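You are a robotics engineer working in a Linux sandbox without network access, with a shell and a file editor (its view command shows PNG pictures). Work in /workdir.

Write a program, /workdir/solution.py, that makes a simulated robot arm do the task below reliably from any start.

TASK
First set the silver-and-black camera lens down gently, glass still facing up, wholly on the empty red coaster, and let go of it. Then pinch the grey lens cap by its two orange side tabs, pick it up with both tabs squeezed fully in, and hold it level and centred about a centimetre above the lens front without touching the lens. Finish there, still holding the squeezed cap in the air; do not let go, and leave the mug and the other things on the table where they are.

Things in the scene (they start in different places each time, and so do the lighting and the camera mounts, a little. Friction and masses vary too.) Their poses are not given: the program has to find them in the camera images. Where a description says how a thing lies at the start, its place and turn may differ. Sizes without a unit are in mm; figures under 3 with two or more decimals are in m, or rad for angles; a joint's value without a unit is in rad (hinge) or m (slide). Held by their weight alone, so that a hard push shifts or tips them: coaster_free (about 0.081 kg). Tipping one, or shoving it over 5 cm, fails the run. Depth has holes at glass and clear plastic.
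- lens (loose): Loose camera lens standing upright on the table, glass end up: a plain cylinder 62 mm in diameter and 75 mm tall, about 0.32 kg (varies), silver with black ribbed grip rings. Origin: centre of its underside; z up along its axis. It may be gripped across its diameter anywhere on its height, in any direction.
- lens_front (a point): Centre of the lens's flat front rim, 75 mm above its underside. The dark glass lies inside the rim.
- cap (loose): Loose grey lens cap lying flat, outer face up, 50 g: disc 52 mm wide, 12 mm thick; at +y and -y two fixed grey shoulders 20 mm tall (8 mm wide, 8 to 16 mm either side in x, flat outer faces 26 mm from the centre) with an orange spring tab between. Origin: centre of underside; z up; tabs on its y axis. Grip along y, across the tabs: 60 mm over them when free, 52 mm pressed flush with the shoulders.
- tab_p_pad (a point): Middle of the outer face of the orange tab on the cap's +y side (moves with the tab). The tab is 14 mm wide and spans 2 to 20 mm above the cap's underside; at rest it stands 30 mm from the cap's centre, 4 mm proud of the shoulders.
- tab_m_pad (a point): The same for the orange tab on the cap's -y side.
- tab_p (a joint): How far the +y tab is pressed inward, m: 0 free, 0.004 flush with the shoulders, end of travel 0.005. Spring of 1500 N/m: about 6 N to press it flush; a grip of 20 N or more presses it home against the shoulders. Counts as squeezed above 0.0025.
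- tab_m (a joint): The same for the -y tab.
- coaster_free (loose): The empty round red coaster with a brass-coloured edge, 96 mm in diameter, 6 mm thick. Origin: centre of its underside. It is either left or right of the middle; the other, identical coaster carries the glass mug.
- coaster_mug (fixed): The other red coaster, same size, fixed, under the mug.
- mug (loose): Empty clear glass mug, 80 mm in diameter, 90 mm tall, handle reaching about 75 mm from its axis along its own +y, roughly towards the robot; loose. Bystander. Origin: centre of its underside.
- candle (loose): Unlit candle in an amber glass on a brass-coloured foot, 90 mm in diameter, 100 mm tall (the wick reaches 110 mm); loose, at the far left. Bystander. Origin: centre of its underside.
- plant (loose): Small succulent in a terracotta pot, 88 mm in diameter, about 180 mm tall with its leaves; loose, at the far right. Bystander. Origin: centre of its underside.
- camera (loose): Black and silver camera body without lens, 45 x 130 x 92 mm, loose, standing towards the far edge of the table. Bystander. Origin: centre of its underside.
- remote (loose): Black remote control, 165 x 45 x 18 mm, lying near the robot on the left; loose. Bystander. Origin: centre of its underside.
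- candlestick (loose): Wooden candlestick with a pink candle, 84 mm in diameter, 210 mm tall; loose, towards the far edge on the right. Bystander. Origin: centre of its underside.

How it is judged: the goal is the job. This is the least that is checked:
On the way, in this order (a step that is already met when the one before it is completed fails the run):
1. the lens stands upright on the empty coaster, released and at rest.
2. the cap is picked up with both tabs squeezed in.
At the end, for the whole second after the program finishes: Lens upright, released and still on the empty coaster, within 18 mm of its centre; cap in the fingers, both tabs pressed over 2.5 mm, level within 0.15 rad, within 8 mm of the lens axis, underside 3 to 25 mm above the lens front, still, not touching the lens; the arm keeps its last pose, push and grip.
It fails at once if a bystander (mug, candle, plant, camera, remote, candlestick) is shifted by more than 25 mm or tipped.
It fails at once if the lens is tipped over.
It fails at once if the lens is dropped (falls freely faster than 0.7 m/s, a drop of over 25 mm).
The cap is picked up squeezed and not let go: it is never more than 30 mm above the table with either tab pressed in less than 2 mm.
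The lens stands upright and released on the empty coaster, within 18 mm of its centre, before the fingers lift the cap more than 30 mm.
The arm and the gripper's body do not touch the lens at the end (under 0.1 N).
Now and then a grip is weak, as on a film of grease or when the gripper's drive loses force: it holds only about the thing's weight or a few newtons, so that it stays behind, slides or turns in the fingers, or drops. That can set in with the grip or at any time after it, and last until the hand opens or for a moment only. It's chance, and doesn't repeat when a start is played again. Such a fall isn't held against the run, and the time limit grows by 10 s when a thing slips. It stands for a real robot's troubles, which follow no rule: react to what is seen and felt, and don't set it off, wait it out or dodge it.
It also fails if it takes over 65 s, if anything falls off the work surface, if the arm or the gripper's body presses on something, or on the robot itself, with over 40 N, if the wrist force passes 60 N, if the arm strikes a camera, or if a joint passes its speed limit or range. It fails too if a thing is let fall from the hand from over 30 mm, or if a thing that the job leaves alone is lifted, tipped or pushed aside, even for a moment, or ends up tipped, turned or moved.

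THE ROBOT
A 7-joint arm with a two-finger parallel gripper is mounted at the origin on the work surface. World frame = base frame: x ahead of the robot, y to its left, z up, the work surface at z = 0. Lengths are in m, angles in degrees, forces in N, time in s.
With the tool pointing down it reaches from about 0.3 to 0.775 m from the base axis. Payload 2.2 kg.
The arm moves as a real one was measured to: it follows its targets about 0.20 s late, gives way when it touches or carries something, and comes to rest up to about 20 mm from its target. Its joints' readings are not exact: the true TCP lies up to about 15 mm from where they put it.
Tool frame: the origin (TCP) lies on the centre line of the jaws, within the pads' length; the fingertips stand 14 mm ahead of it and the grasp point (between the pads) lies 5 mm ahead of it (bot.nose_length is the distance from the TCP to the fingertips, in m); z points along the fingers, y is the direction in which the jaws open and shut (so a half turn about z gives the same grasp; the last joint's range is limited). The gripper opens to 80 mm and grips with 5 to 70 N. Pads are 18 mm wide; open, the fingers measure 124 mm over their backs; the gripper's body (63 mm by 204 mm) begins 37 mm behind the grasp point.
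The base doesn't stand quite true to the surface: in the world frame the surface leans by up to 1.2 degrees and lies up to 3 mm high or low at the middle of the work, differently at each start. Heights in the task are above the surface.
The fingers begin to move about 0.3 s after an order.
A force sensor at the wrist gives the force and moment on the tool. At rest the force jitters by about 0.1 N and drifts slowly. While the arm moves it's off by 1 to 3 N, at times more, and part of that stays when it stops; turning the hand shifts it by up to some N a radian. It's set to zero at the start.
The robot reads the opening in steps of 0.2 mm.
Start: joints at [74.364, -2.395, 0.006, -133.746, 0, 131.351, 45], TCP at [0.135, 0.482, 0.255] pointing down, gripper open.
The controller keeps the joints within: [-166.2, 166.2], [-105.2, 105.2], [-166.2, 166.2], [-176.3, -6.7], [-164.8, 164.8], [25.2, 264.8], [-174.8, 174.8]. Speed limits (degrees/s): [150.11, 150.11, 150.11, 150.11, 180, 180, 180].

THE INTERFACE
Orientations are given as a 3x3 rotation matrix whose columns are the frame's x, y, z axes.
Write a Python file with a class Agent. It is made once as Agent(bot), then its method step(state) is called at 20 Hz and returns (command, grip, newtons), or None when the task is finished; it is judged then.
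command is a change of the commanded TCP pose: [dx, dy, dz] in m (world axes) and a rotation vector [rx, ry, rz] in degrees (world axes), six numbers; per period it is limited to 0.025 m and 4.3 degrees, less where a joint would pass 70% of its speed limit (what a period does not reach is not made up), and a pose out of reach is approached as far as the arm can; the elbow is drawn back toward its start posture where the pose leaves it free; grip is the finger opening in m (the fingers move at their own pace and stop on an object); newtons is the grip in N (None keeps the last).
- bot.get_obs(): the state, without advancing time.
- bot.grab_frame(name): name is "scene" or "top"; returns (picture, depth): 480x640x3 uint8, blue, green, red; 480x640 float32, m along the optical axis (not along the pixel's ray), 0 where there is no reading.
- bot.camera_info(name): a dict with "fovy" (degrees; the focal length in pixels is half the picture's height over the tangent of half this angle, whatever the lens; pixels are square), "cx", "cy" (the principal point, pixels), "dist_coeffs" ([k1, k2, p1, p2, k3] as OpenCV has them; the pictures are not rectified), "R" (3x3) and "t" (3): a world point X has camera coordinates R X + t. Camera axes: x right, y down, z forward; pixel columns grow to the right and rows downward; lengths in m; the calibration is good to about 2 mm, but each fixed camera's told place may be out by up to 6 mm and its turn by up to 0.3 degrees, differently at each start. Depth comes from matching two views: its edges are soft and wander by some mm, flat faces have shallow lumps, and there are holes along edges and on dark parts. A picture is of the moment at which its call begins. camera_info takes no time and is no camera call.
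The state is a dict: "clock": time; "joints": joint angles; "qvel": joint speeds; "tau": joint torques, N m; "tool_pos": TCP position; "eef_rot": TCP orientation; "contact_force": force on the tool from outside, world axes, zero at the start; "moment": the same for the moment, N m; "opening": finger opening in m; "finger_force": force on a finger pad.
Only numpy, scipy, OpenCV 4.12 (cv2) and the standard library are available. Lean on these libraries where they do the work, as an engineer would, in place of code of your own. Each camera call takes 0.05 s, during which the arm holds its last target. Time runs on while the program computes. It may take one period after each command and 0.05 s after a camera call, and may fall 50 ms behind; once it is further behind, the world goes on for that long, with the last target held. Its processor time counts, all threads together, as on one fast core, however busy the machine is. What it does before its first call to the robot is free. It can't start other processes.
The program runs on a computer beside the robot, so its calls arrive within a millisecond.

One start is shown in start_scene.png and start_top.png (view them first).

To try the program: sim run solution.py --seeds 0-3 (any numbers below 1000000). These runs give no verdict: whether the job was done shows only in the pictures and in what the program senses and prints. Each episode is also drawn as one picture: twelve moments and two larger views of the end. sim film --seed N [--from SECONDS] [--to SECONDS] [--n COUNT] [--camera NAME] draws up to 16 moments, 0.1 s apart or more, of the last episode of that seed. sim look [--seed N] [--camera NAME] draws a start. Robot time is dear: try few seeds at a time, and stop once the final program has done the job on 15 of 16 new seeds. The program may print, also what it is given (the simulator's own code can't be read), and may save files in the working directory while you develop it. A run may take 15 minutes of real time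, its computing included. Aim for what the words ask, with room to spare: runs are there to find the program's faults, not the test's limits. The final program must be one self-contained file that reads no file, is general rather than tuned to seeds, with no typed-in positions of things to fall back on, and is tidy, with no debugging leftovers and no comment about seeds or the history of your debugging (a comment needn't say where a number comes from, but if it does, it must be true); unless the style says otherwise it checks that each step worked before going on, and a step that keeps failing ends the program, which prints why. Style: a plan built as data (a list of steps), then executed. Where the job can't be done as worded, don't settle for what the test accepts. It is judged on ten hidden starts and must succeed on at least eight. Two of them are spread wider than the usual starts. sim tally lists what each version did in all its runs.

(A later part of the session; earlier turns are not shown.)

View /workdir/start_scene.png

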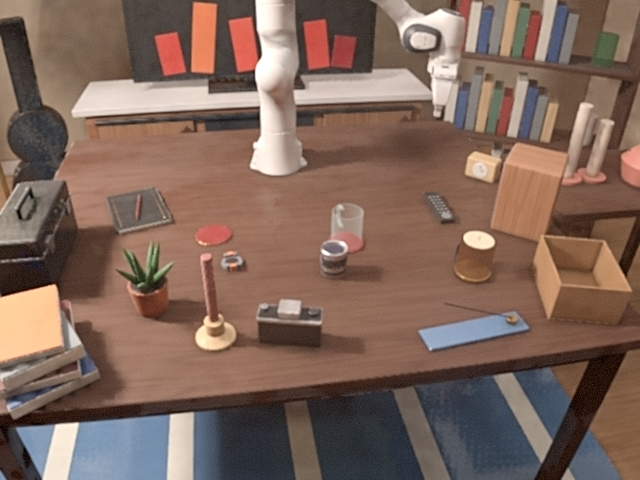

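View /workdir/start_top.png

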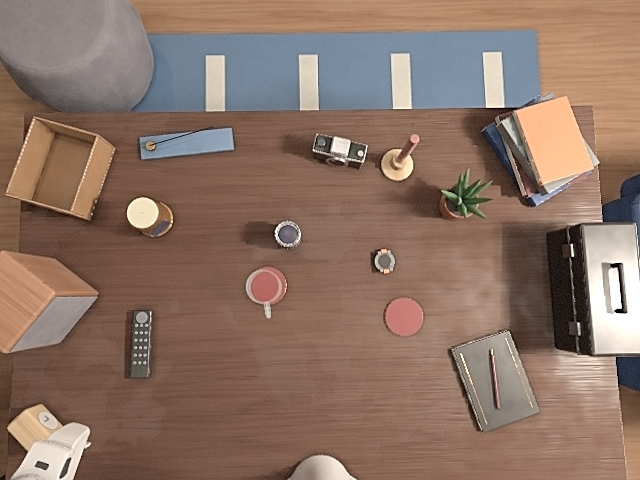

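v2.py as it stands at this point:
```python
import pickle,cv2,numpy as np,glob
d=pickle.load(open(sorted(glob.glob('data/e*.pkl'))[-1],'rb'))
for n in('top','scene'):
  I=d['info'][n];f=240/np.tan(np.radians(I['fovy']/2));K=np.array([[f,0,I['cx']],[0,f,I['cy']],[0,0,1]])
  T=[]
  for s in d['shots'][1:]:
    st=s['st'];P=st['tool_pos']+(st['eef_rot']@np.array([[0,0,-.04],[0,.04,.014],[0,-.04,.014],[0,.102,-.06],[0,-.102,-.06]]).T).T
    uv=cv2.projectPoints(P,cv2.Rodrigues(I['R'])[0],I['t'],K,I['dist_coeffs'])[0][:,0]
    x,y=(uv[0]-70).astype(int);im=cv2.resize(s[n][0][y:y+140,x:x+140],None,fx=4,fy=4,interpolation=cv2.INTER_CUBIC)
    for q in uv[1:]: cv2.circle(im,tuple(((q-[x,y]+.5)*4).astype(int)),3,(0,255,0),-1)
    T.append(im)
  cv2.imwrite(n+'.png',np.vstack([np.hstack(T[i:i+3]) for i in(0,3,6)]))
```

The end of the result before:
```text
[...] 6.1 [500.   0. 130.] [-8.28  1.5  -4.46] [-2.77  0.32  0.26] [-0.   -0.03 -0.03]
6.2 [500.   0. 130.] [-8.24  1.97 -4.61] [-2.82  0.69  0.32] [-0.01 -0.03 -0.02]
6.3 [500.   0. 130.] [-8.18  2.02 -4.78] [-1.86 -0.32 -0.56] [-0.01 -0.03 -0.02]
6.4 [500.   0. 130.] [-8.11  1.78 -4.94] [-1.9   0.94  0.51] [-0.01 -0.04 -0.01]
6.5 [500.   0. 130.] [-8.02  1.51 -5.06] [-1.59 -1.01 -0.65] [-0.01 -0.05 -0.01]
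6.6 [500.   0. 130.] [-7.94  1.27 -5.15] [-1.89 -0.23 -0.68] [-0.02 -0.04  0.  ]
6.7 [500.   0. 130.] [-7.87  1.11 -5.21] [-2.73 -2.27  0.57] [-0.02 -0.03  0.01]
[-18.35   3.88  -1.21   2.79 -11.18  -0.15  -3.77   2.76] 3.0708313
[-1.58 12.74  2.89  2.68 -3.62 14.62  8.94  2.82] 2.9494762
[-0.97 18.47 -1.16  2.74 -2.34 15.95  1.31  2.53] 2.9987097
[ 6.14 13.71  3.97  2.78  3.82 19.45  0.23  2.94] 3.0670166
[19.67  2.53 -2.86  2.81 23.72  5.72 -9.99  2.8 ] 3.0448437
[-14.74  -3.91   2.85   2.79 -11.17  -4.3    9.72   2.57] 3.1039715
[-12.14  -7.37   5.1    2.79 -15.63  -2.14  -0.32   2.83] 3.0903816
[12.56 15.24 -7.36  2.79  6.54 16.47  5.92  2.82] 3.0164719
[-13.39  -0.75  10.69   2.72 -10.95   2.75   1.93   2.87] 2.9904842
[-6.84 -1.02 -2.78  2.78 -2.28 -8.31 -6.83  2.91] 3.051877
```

```bash
cd /workdir; cat > ex.py <<'E'
import numpy as np, pickle, time, os
from scipy.spatial.transform import Rotation as Ro
def down(yaw,tilt=0):
    c,s=np.cos(np.radians(yaw)),np.sin(np.radians(yaw))
    return np.array([[c,s,0],[s,-c,0],[0,0,-1.]])@Ro.from_euler('y',tilt,degrees=True).as_matrix()
class Agent:
    def __init__(s, bot):
        s.bot=bot; s.g=s.run(); s.log=[]; s.shots=[]; s.b=np.zeros(6)
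    def step(s, st):
        s.st=st
        r=next(s.g,None)
        if r is not None: s.log.append((st,s.p.copy(),s.R.copy(),s.rp.copy(),s.rR.copy()))
        return r
    def go(s,p,R,T,hold,op):
        p0,R0=s.rp.copy(),s.rR.copy(); rv=Ro.from_matrix(R@R0.T).as_rotvec()
        n=int(T*20)
        for i in range(1,n+1+int(hold*20)):
            u=min(i/n,1);u=u*u*(3-2*u)
            s.rp=p0+(p-p0)*u;s.rR=Ro.from_rotvec(rv*u).as_matrix()@R0
            if i>n+4:
                s.b+=.2*np.r_[p-s.st['tool_pos'],Ro.from_matrix(R@s.st['eef_rot'].T).as_rotvec()]
            pn=s.rp+s.b[:3];Rn=Ro.from_rotvec(s.b[3:]).as_matrix()@s.rR
            c=np.r_[pn-s.p,Ro.from_matrix(Rn@s.R.T).as_rotvec(degrees=True)]
            s.p,s.R=pn,Rn
            yield c,op,20
    def shot(s):
        s.shots.append(dict(st=s.bot.get_obs(),top=s.bot.grab_frame('top'),scene=s.bot.grab_frame('scene')))
    def run(s):
        s.p=np.array([.135,.482,.255]);s.R=down(74.364);s.rp,s.rR=s.p,s.R
        s.shot()
        for p,y,t,T,op in[((.45,.22,.16),0,0,2.2,.08),((.45,.22,.16),0,45,1,.08),((.6,.1,.16),0,45,1,.08),((.6,.1,.16),0,0,1,.08),((.45,0,.14),0,0,1,.08),((.45,0,.14),0,45,1,.08),((.45,0,.14),0,30,.5,.04),((.5,-.2,.16),0,45,1.2,.04),((.5,-.2,.16),0,0,1,.08)]:
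            yield from s.go(np.array(p),down(y,t),T,1.0,op)
            s.shot()
            print(p,y,np.round((s.st['tool_pos']-p)*1000,1),np.round(Ro.from_matrix(s.st['eef_rot']@s.rR.T).as_rotvec(degrees=True),2),s.st['contact_force'].round(1),s.st['joints'].round(1),(s.b*1000).round(1))
        pickle.dump(dict(log=s.log,shots=s.shots,info={n:s.bot.camera_info(n) for n in('top','scene')}),open(f'/workdir/data/e{len(os.listdir("/workdir/data"))}.pkl','wb'))
E
sim run ex.py --seeds 2; python3 v2.py
```

View /workdir/top.png

View /workdir/scene.png

```text
seed 2: ran (21.28 s, 0.08 s of it while the program computed)
  peaks (forces smoothed over 0.04 s; joint_speed as a share of its limit): {'wrist_N': 1.29, 'joint_speed': 0.7}
  printed:
    (0.45, 0.22, 0.16) 0 [2.4 1.4 0.3] [ 0.22 -0.12 -0.39] [-0.8 -0.9 -0. ] [  38.6    8.6  -12.4 -136.7    3.5  145.3   68.9] [  8.9   6.1   2.6  18.4 -16.3 -16.8]
    (0.45, 0.22, 0.16) 0 [  1.4   3.4 -12.9] [-0.72  6.15 -0.24] [-1.2  0.2 -0.1] [   8.4    9.4   15.1 -140.6 -110.   161.9  172.7] [   8.8   -4.8   24.4   36.7 -527.    27. ]
    (0.6, 0.1, 0.16) 0 [ 5.2 -1.3  6.5] [ 1.1  -0.96  0.81] [-0.6 -0.6  0. ] [ -27.9   25.3   33.2 -120.6 -131.6  166.6  169.7] [   7.7   -8.4   44.6   51.3 -630.1   24.7]
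    (0.6, 0.1, 0.16) 0 [ 5.   2.9 -3.9] [0.62 3.41 0.67] [-0.2 -1.5 -0.6] [ -21.9   30.1   33.8 -109.6  -19.9  130.1   66.6] [  14.2   -3.2   31.1   92.7 -363.3   10.7]
    (0.45, 0, 0.14) 0 [-6.4 -1.5  5.8] [-0.68 -0.94  0.06] [-1.  -0.4  0.2] [ -18.1    2.2   17.7 -148.9   -2.9  151.9   47.1] [ 3.000e-01 -7.800e+00  4.280e+01  6.190e+01 -4.259e+02  6.200e+00]
    (0.45, 0, 0.14) 0 [ 3.1 -0.2 -6. ] [-0.63 -0.71 -0.03] [-1.  -0.8 -0.4] [   2.5   19.7   -2.2 -163.6    0.4  229.    45.2] [  13.2  -10.5   34.8   11.4 -501.6   60.4]
    (0.45, 0, 0.14) 0 [-4.  -3.7  4.2] [0.62 0.41 0.11] [-1.2 -0.5  0.4] [  -0.9    5.4   -1.6 -163.2   -6.1  198.3   49. ] [  -1.5   -7.    44.9   65.9 -471.8   19.5]
    (0.5, -0.2, 0.16) 0 [ 3.8 -1.3 -4.2] [-0.17 -0.39  0.41] [-1.  -0.6 -0.8] [ -42.6   22.9    6.  -143.5  -46.8  213.6   56.5] [  11.1  -14.6   37.    33.9 -506.8   57.3]
    (0.5, -0.2, 0.16) 0 [ 7.2  1.7 10. ] [-0.63  3.07 -0.02] [-0.6 -0.2  0.5] [ -71.6   22.2   51.5 -125.   -26.4  133.3   42.4] [   7.7  -19.    61.7   26.  -259.3   28.1]
seed 2 drawn, picture: /workdir/pics/film_12_2.png
1 run
```

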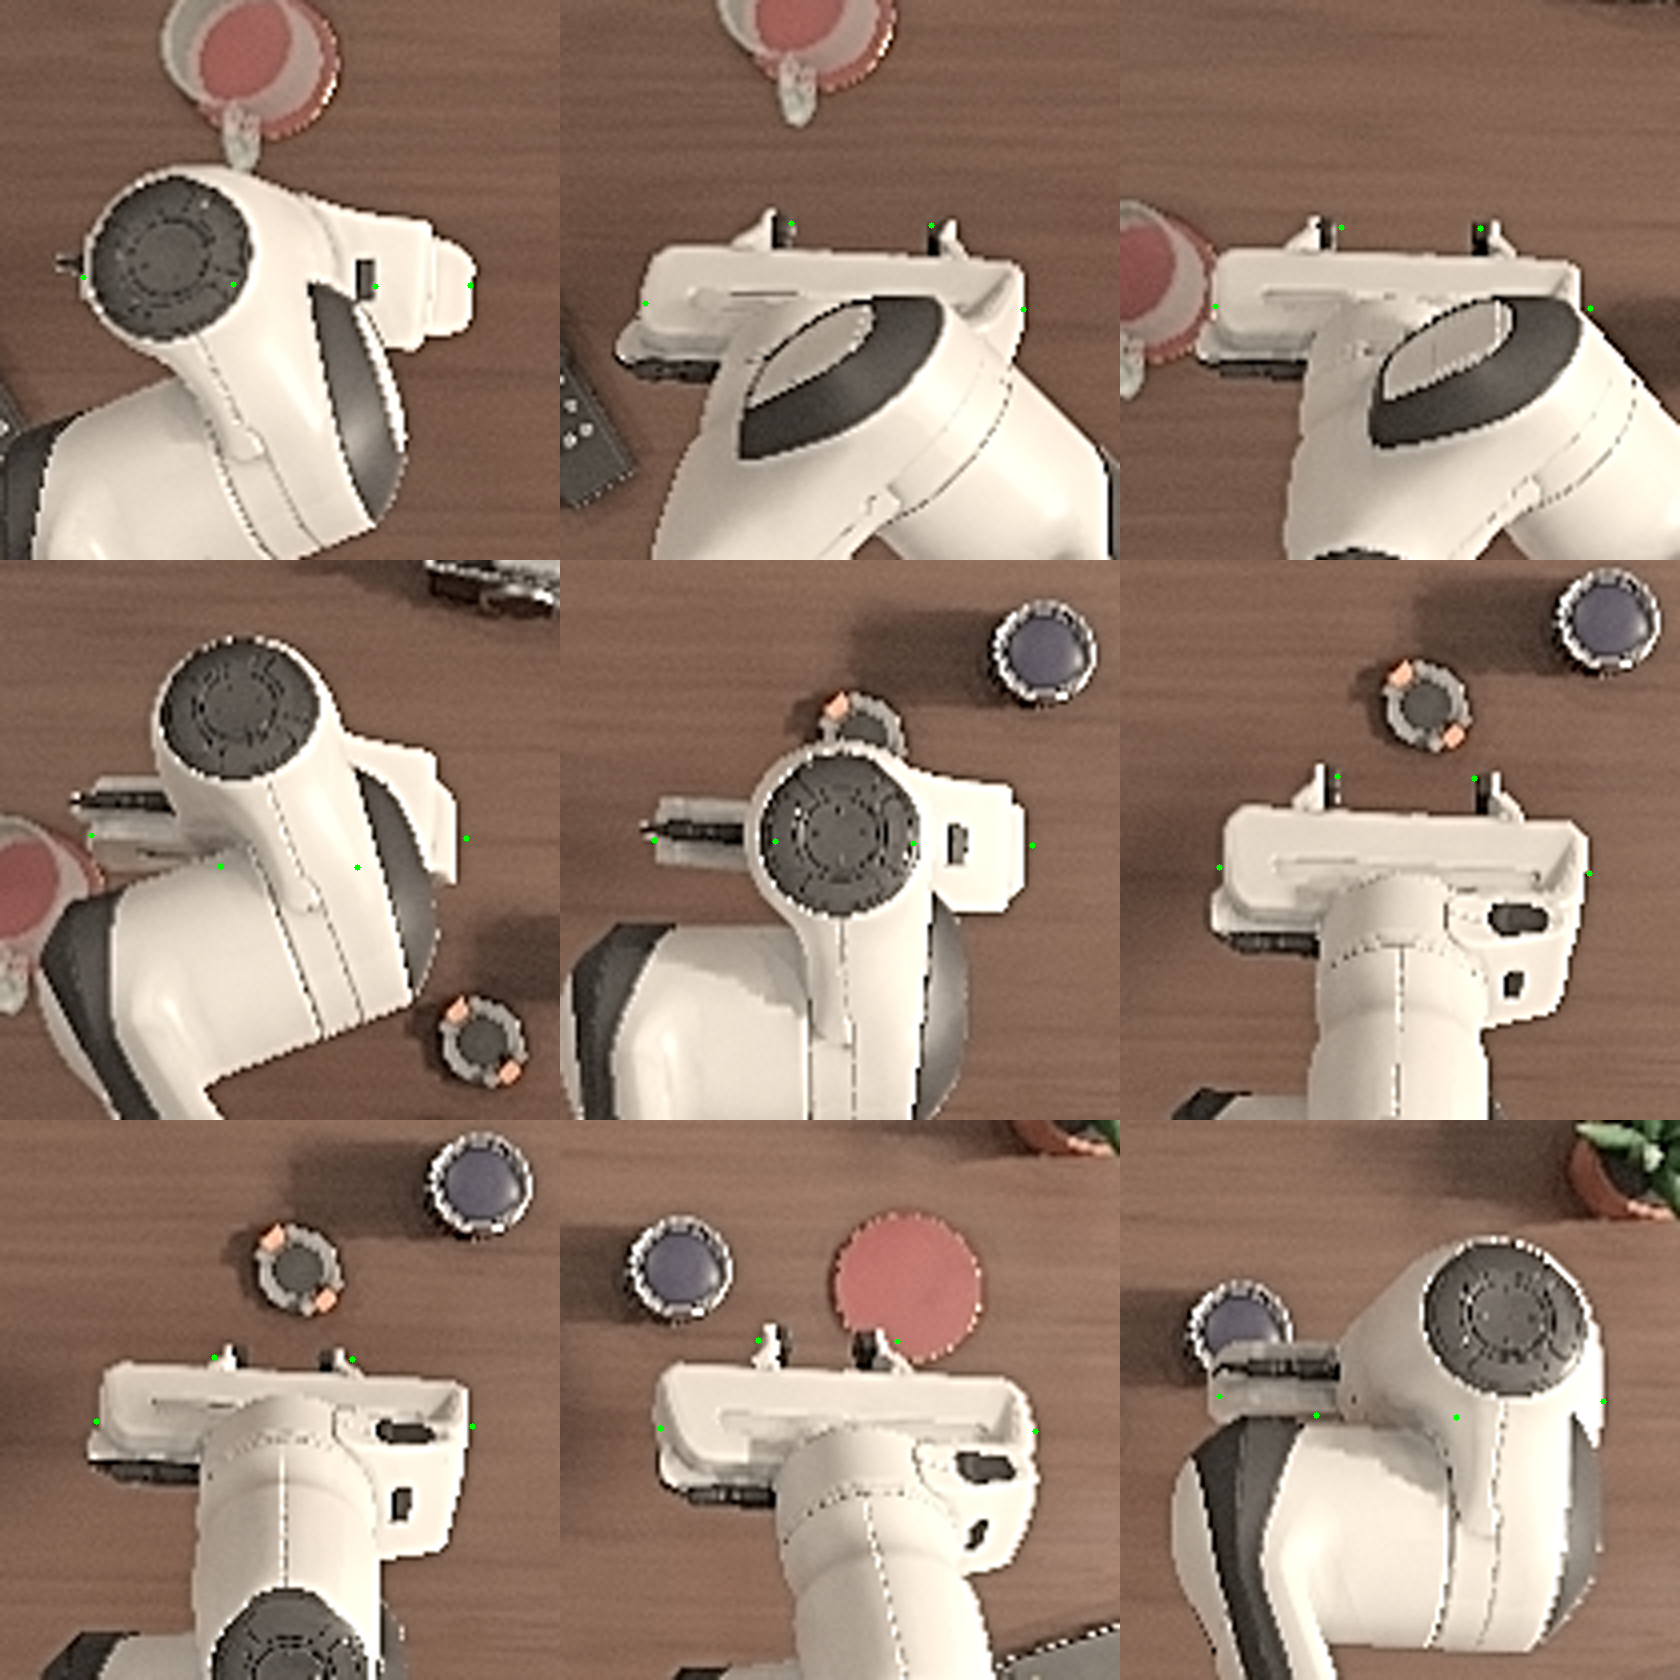

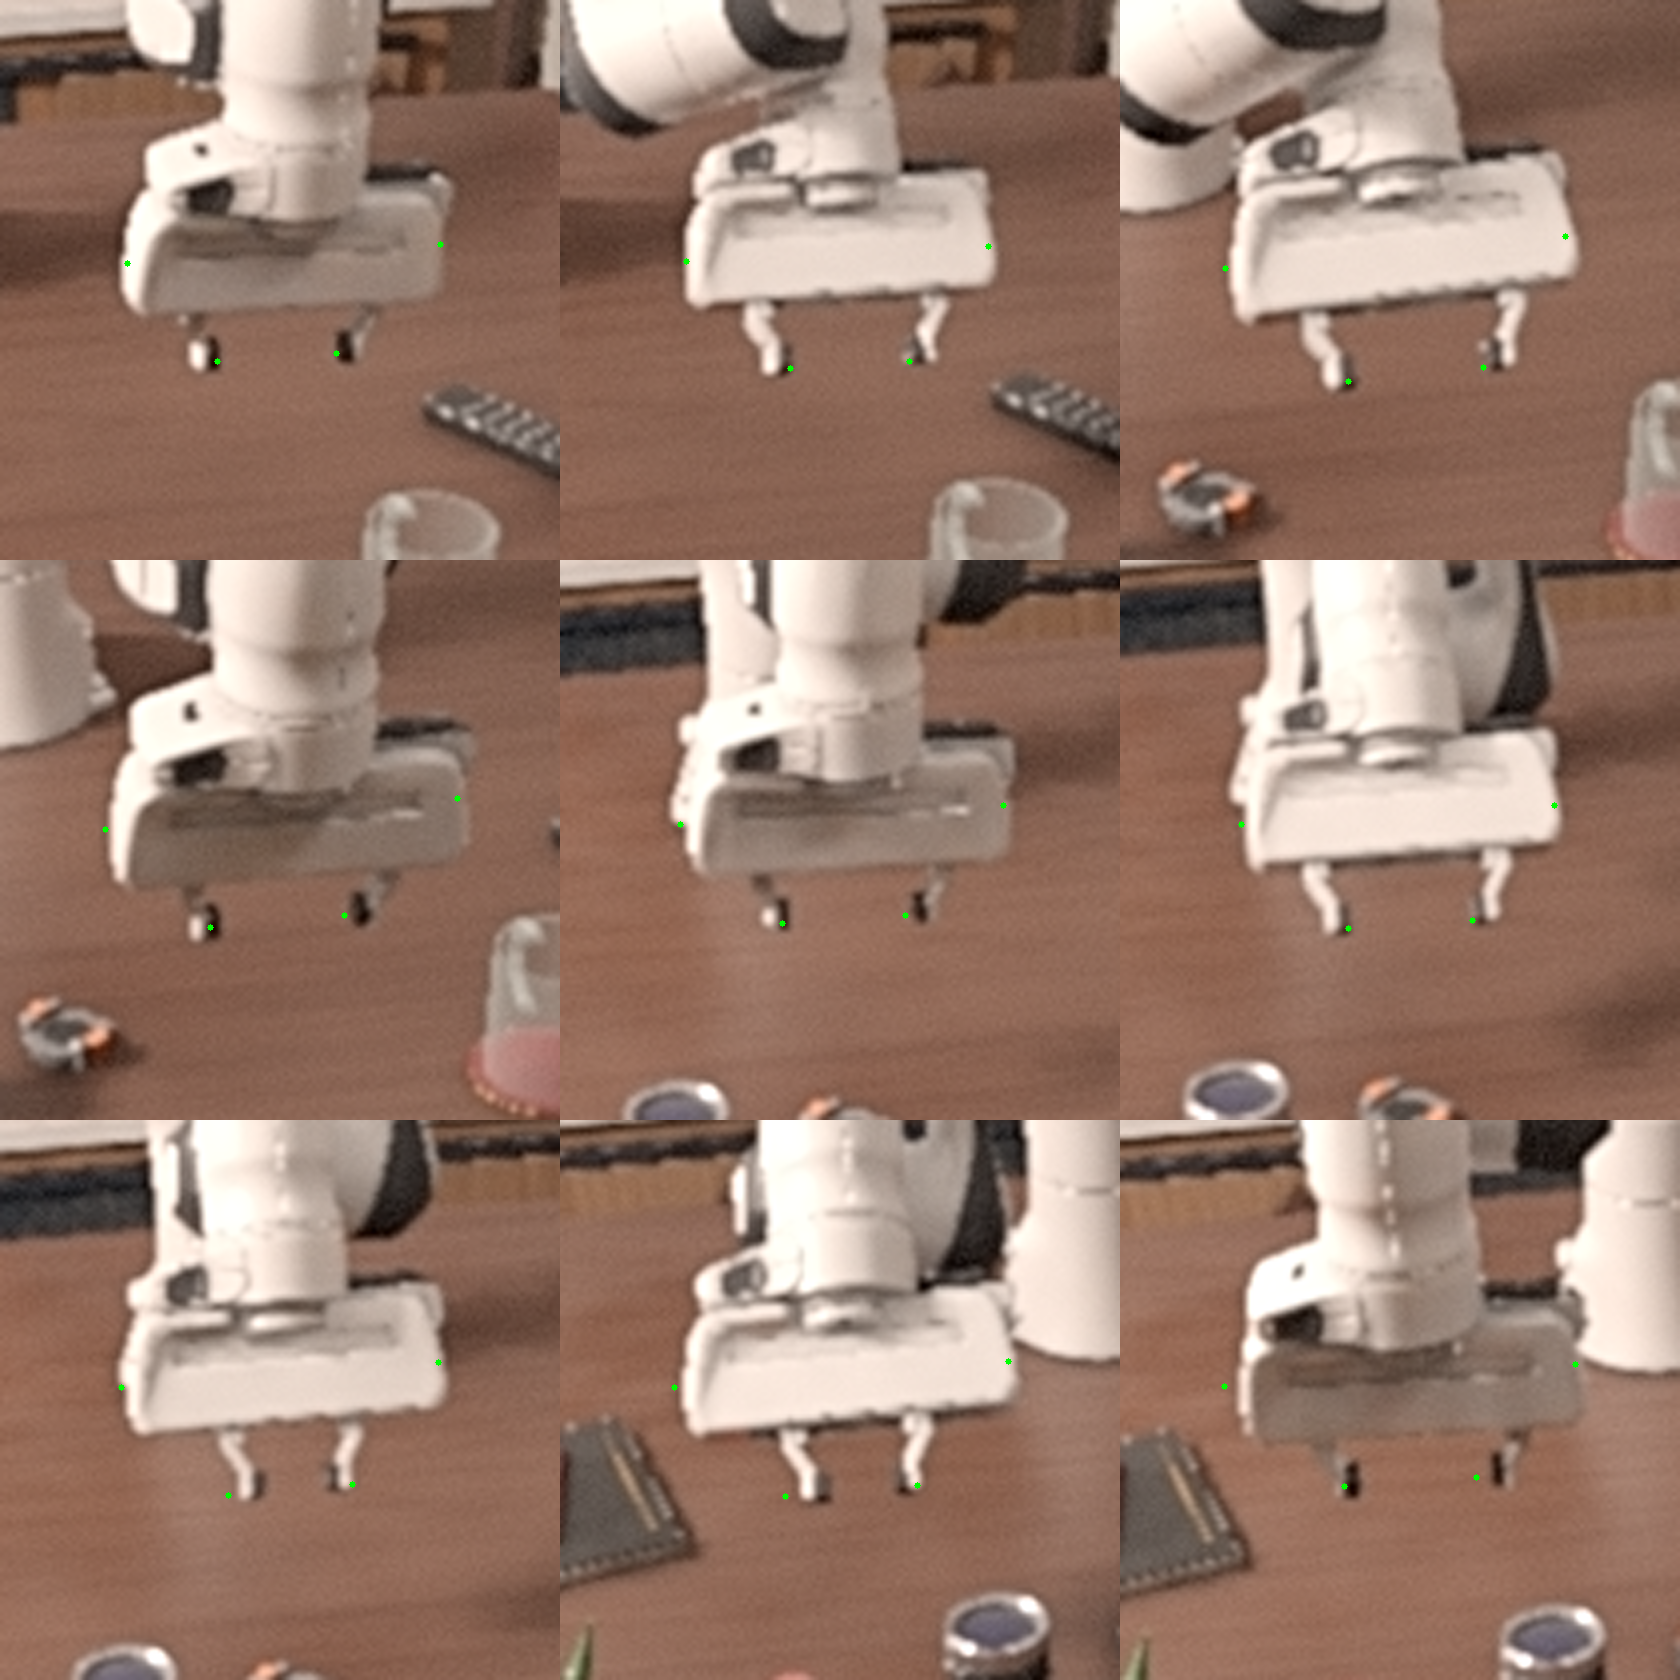

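```bash
cd /workdir; cat > v3.py <<'E'
import pickle,cv2,numpy as np,glob
def geo(I):
    f=240/np.tan(np.radians(I['fovy']/2));return np.array([[f,0,I['cx']],[0,f,I['cy']],[0,0,1]])
def cloud(I,dp):
    uv=np.stack(np.meshgrid(np.arange(640.),np.arange(480.)),-1).reshape(-1,1,2)
    r=cv2.undistortPoints(uv,geo(I),I['dist_coeffs']).reshape(480,640,2)
    return (np.dstack([r,np.ones((480,640))])*dp[...,None]-I['t'])@I['R']
rows=[]
for k in (0,2,6,8):
    g=pickle.load(open(f'data/g{k}.pkl','rb'))
    im=np.mean([x[0] for x in g['top']],0);dp=g['top'][0][1]
    P=cloud(g['top_info'],dp)
    L=np.log(im+5);red=L[...,2]-2*L[...,1]+L[...,0];warm=L[...,2]-L[...,0]
    cm=lambda a,lo,hi:cv2.applyColorMap((np.clip((a-lo)/(hi-lo),0,1)*255).astype('u1'),cv2.COLORMAP_TURBO)
    h=cm(P[...,2],-.01,.12);h[dp==0]=0
    rows.append(np.hstack([x[140:380,160:480] for x in(im.astype('u1'),h,cm(red,0,.7),cm(warm,-.2,.8))]))
cv2.imwrite('a.png',cv2.resize(np.vstack(rows),None,fx=1.5,fy=1.5,interpolation=cv2.INTER_NEAREST))
E
python3 v3.py
```

View /workdir/a.png

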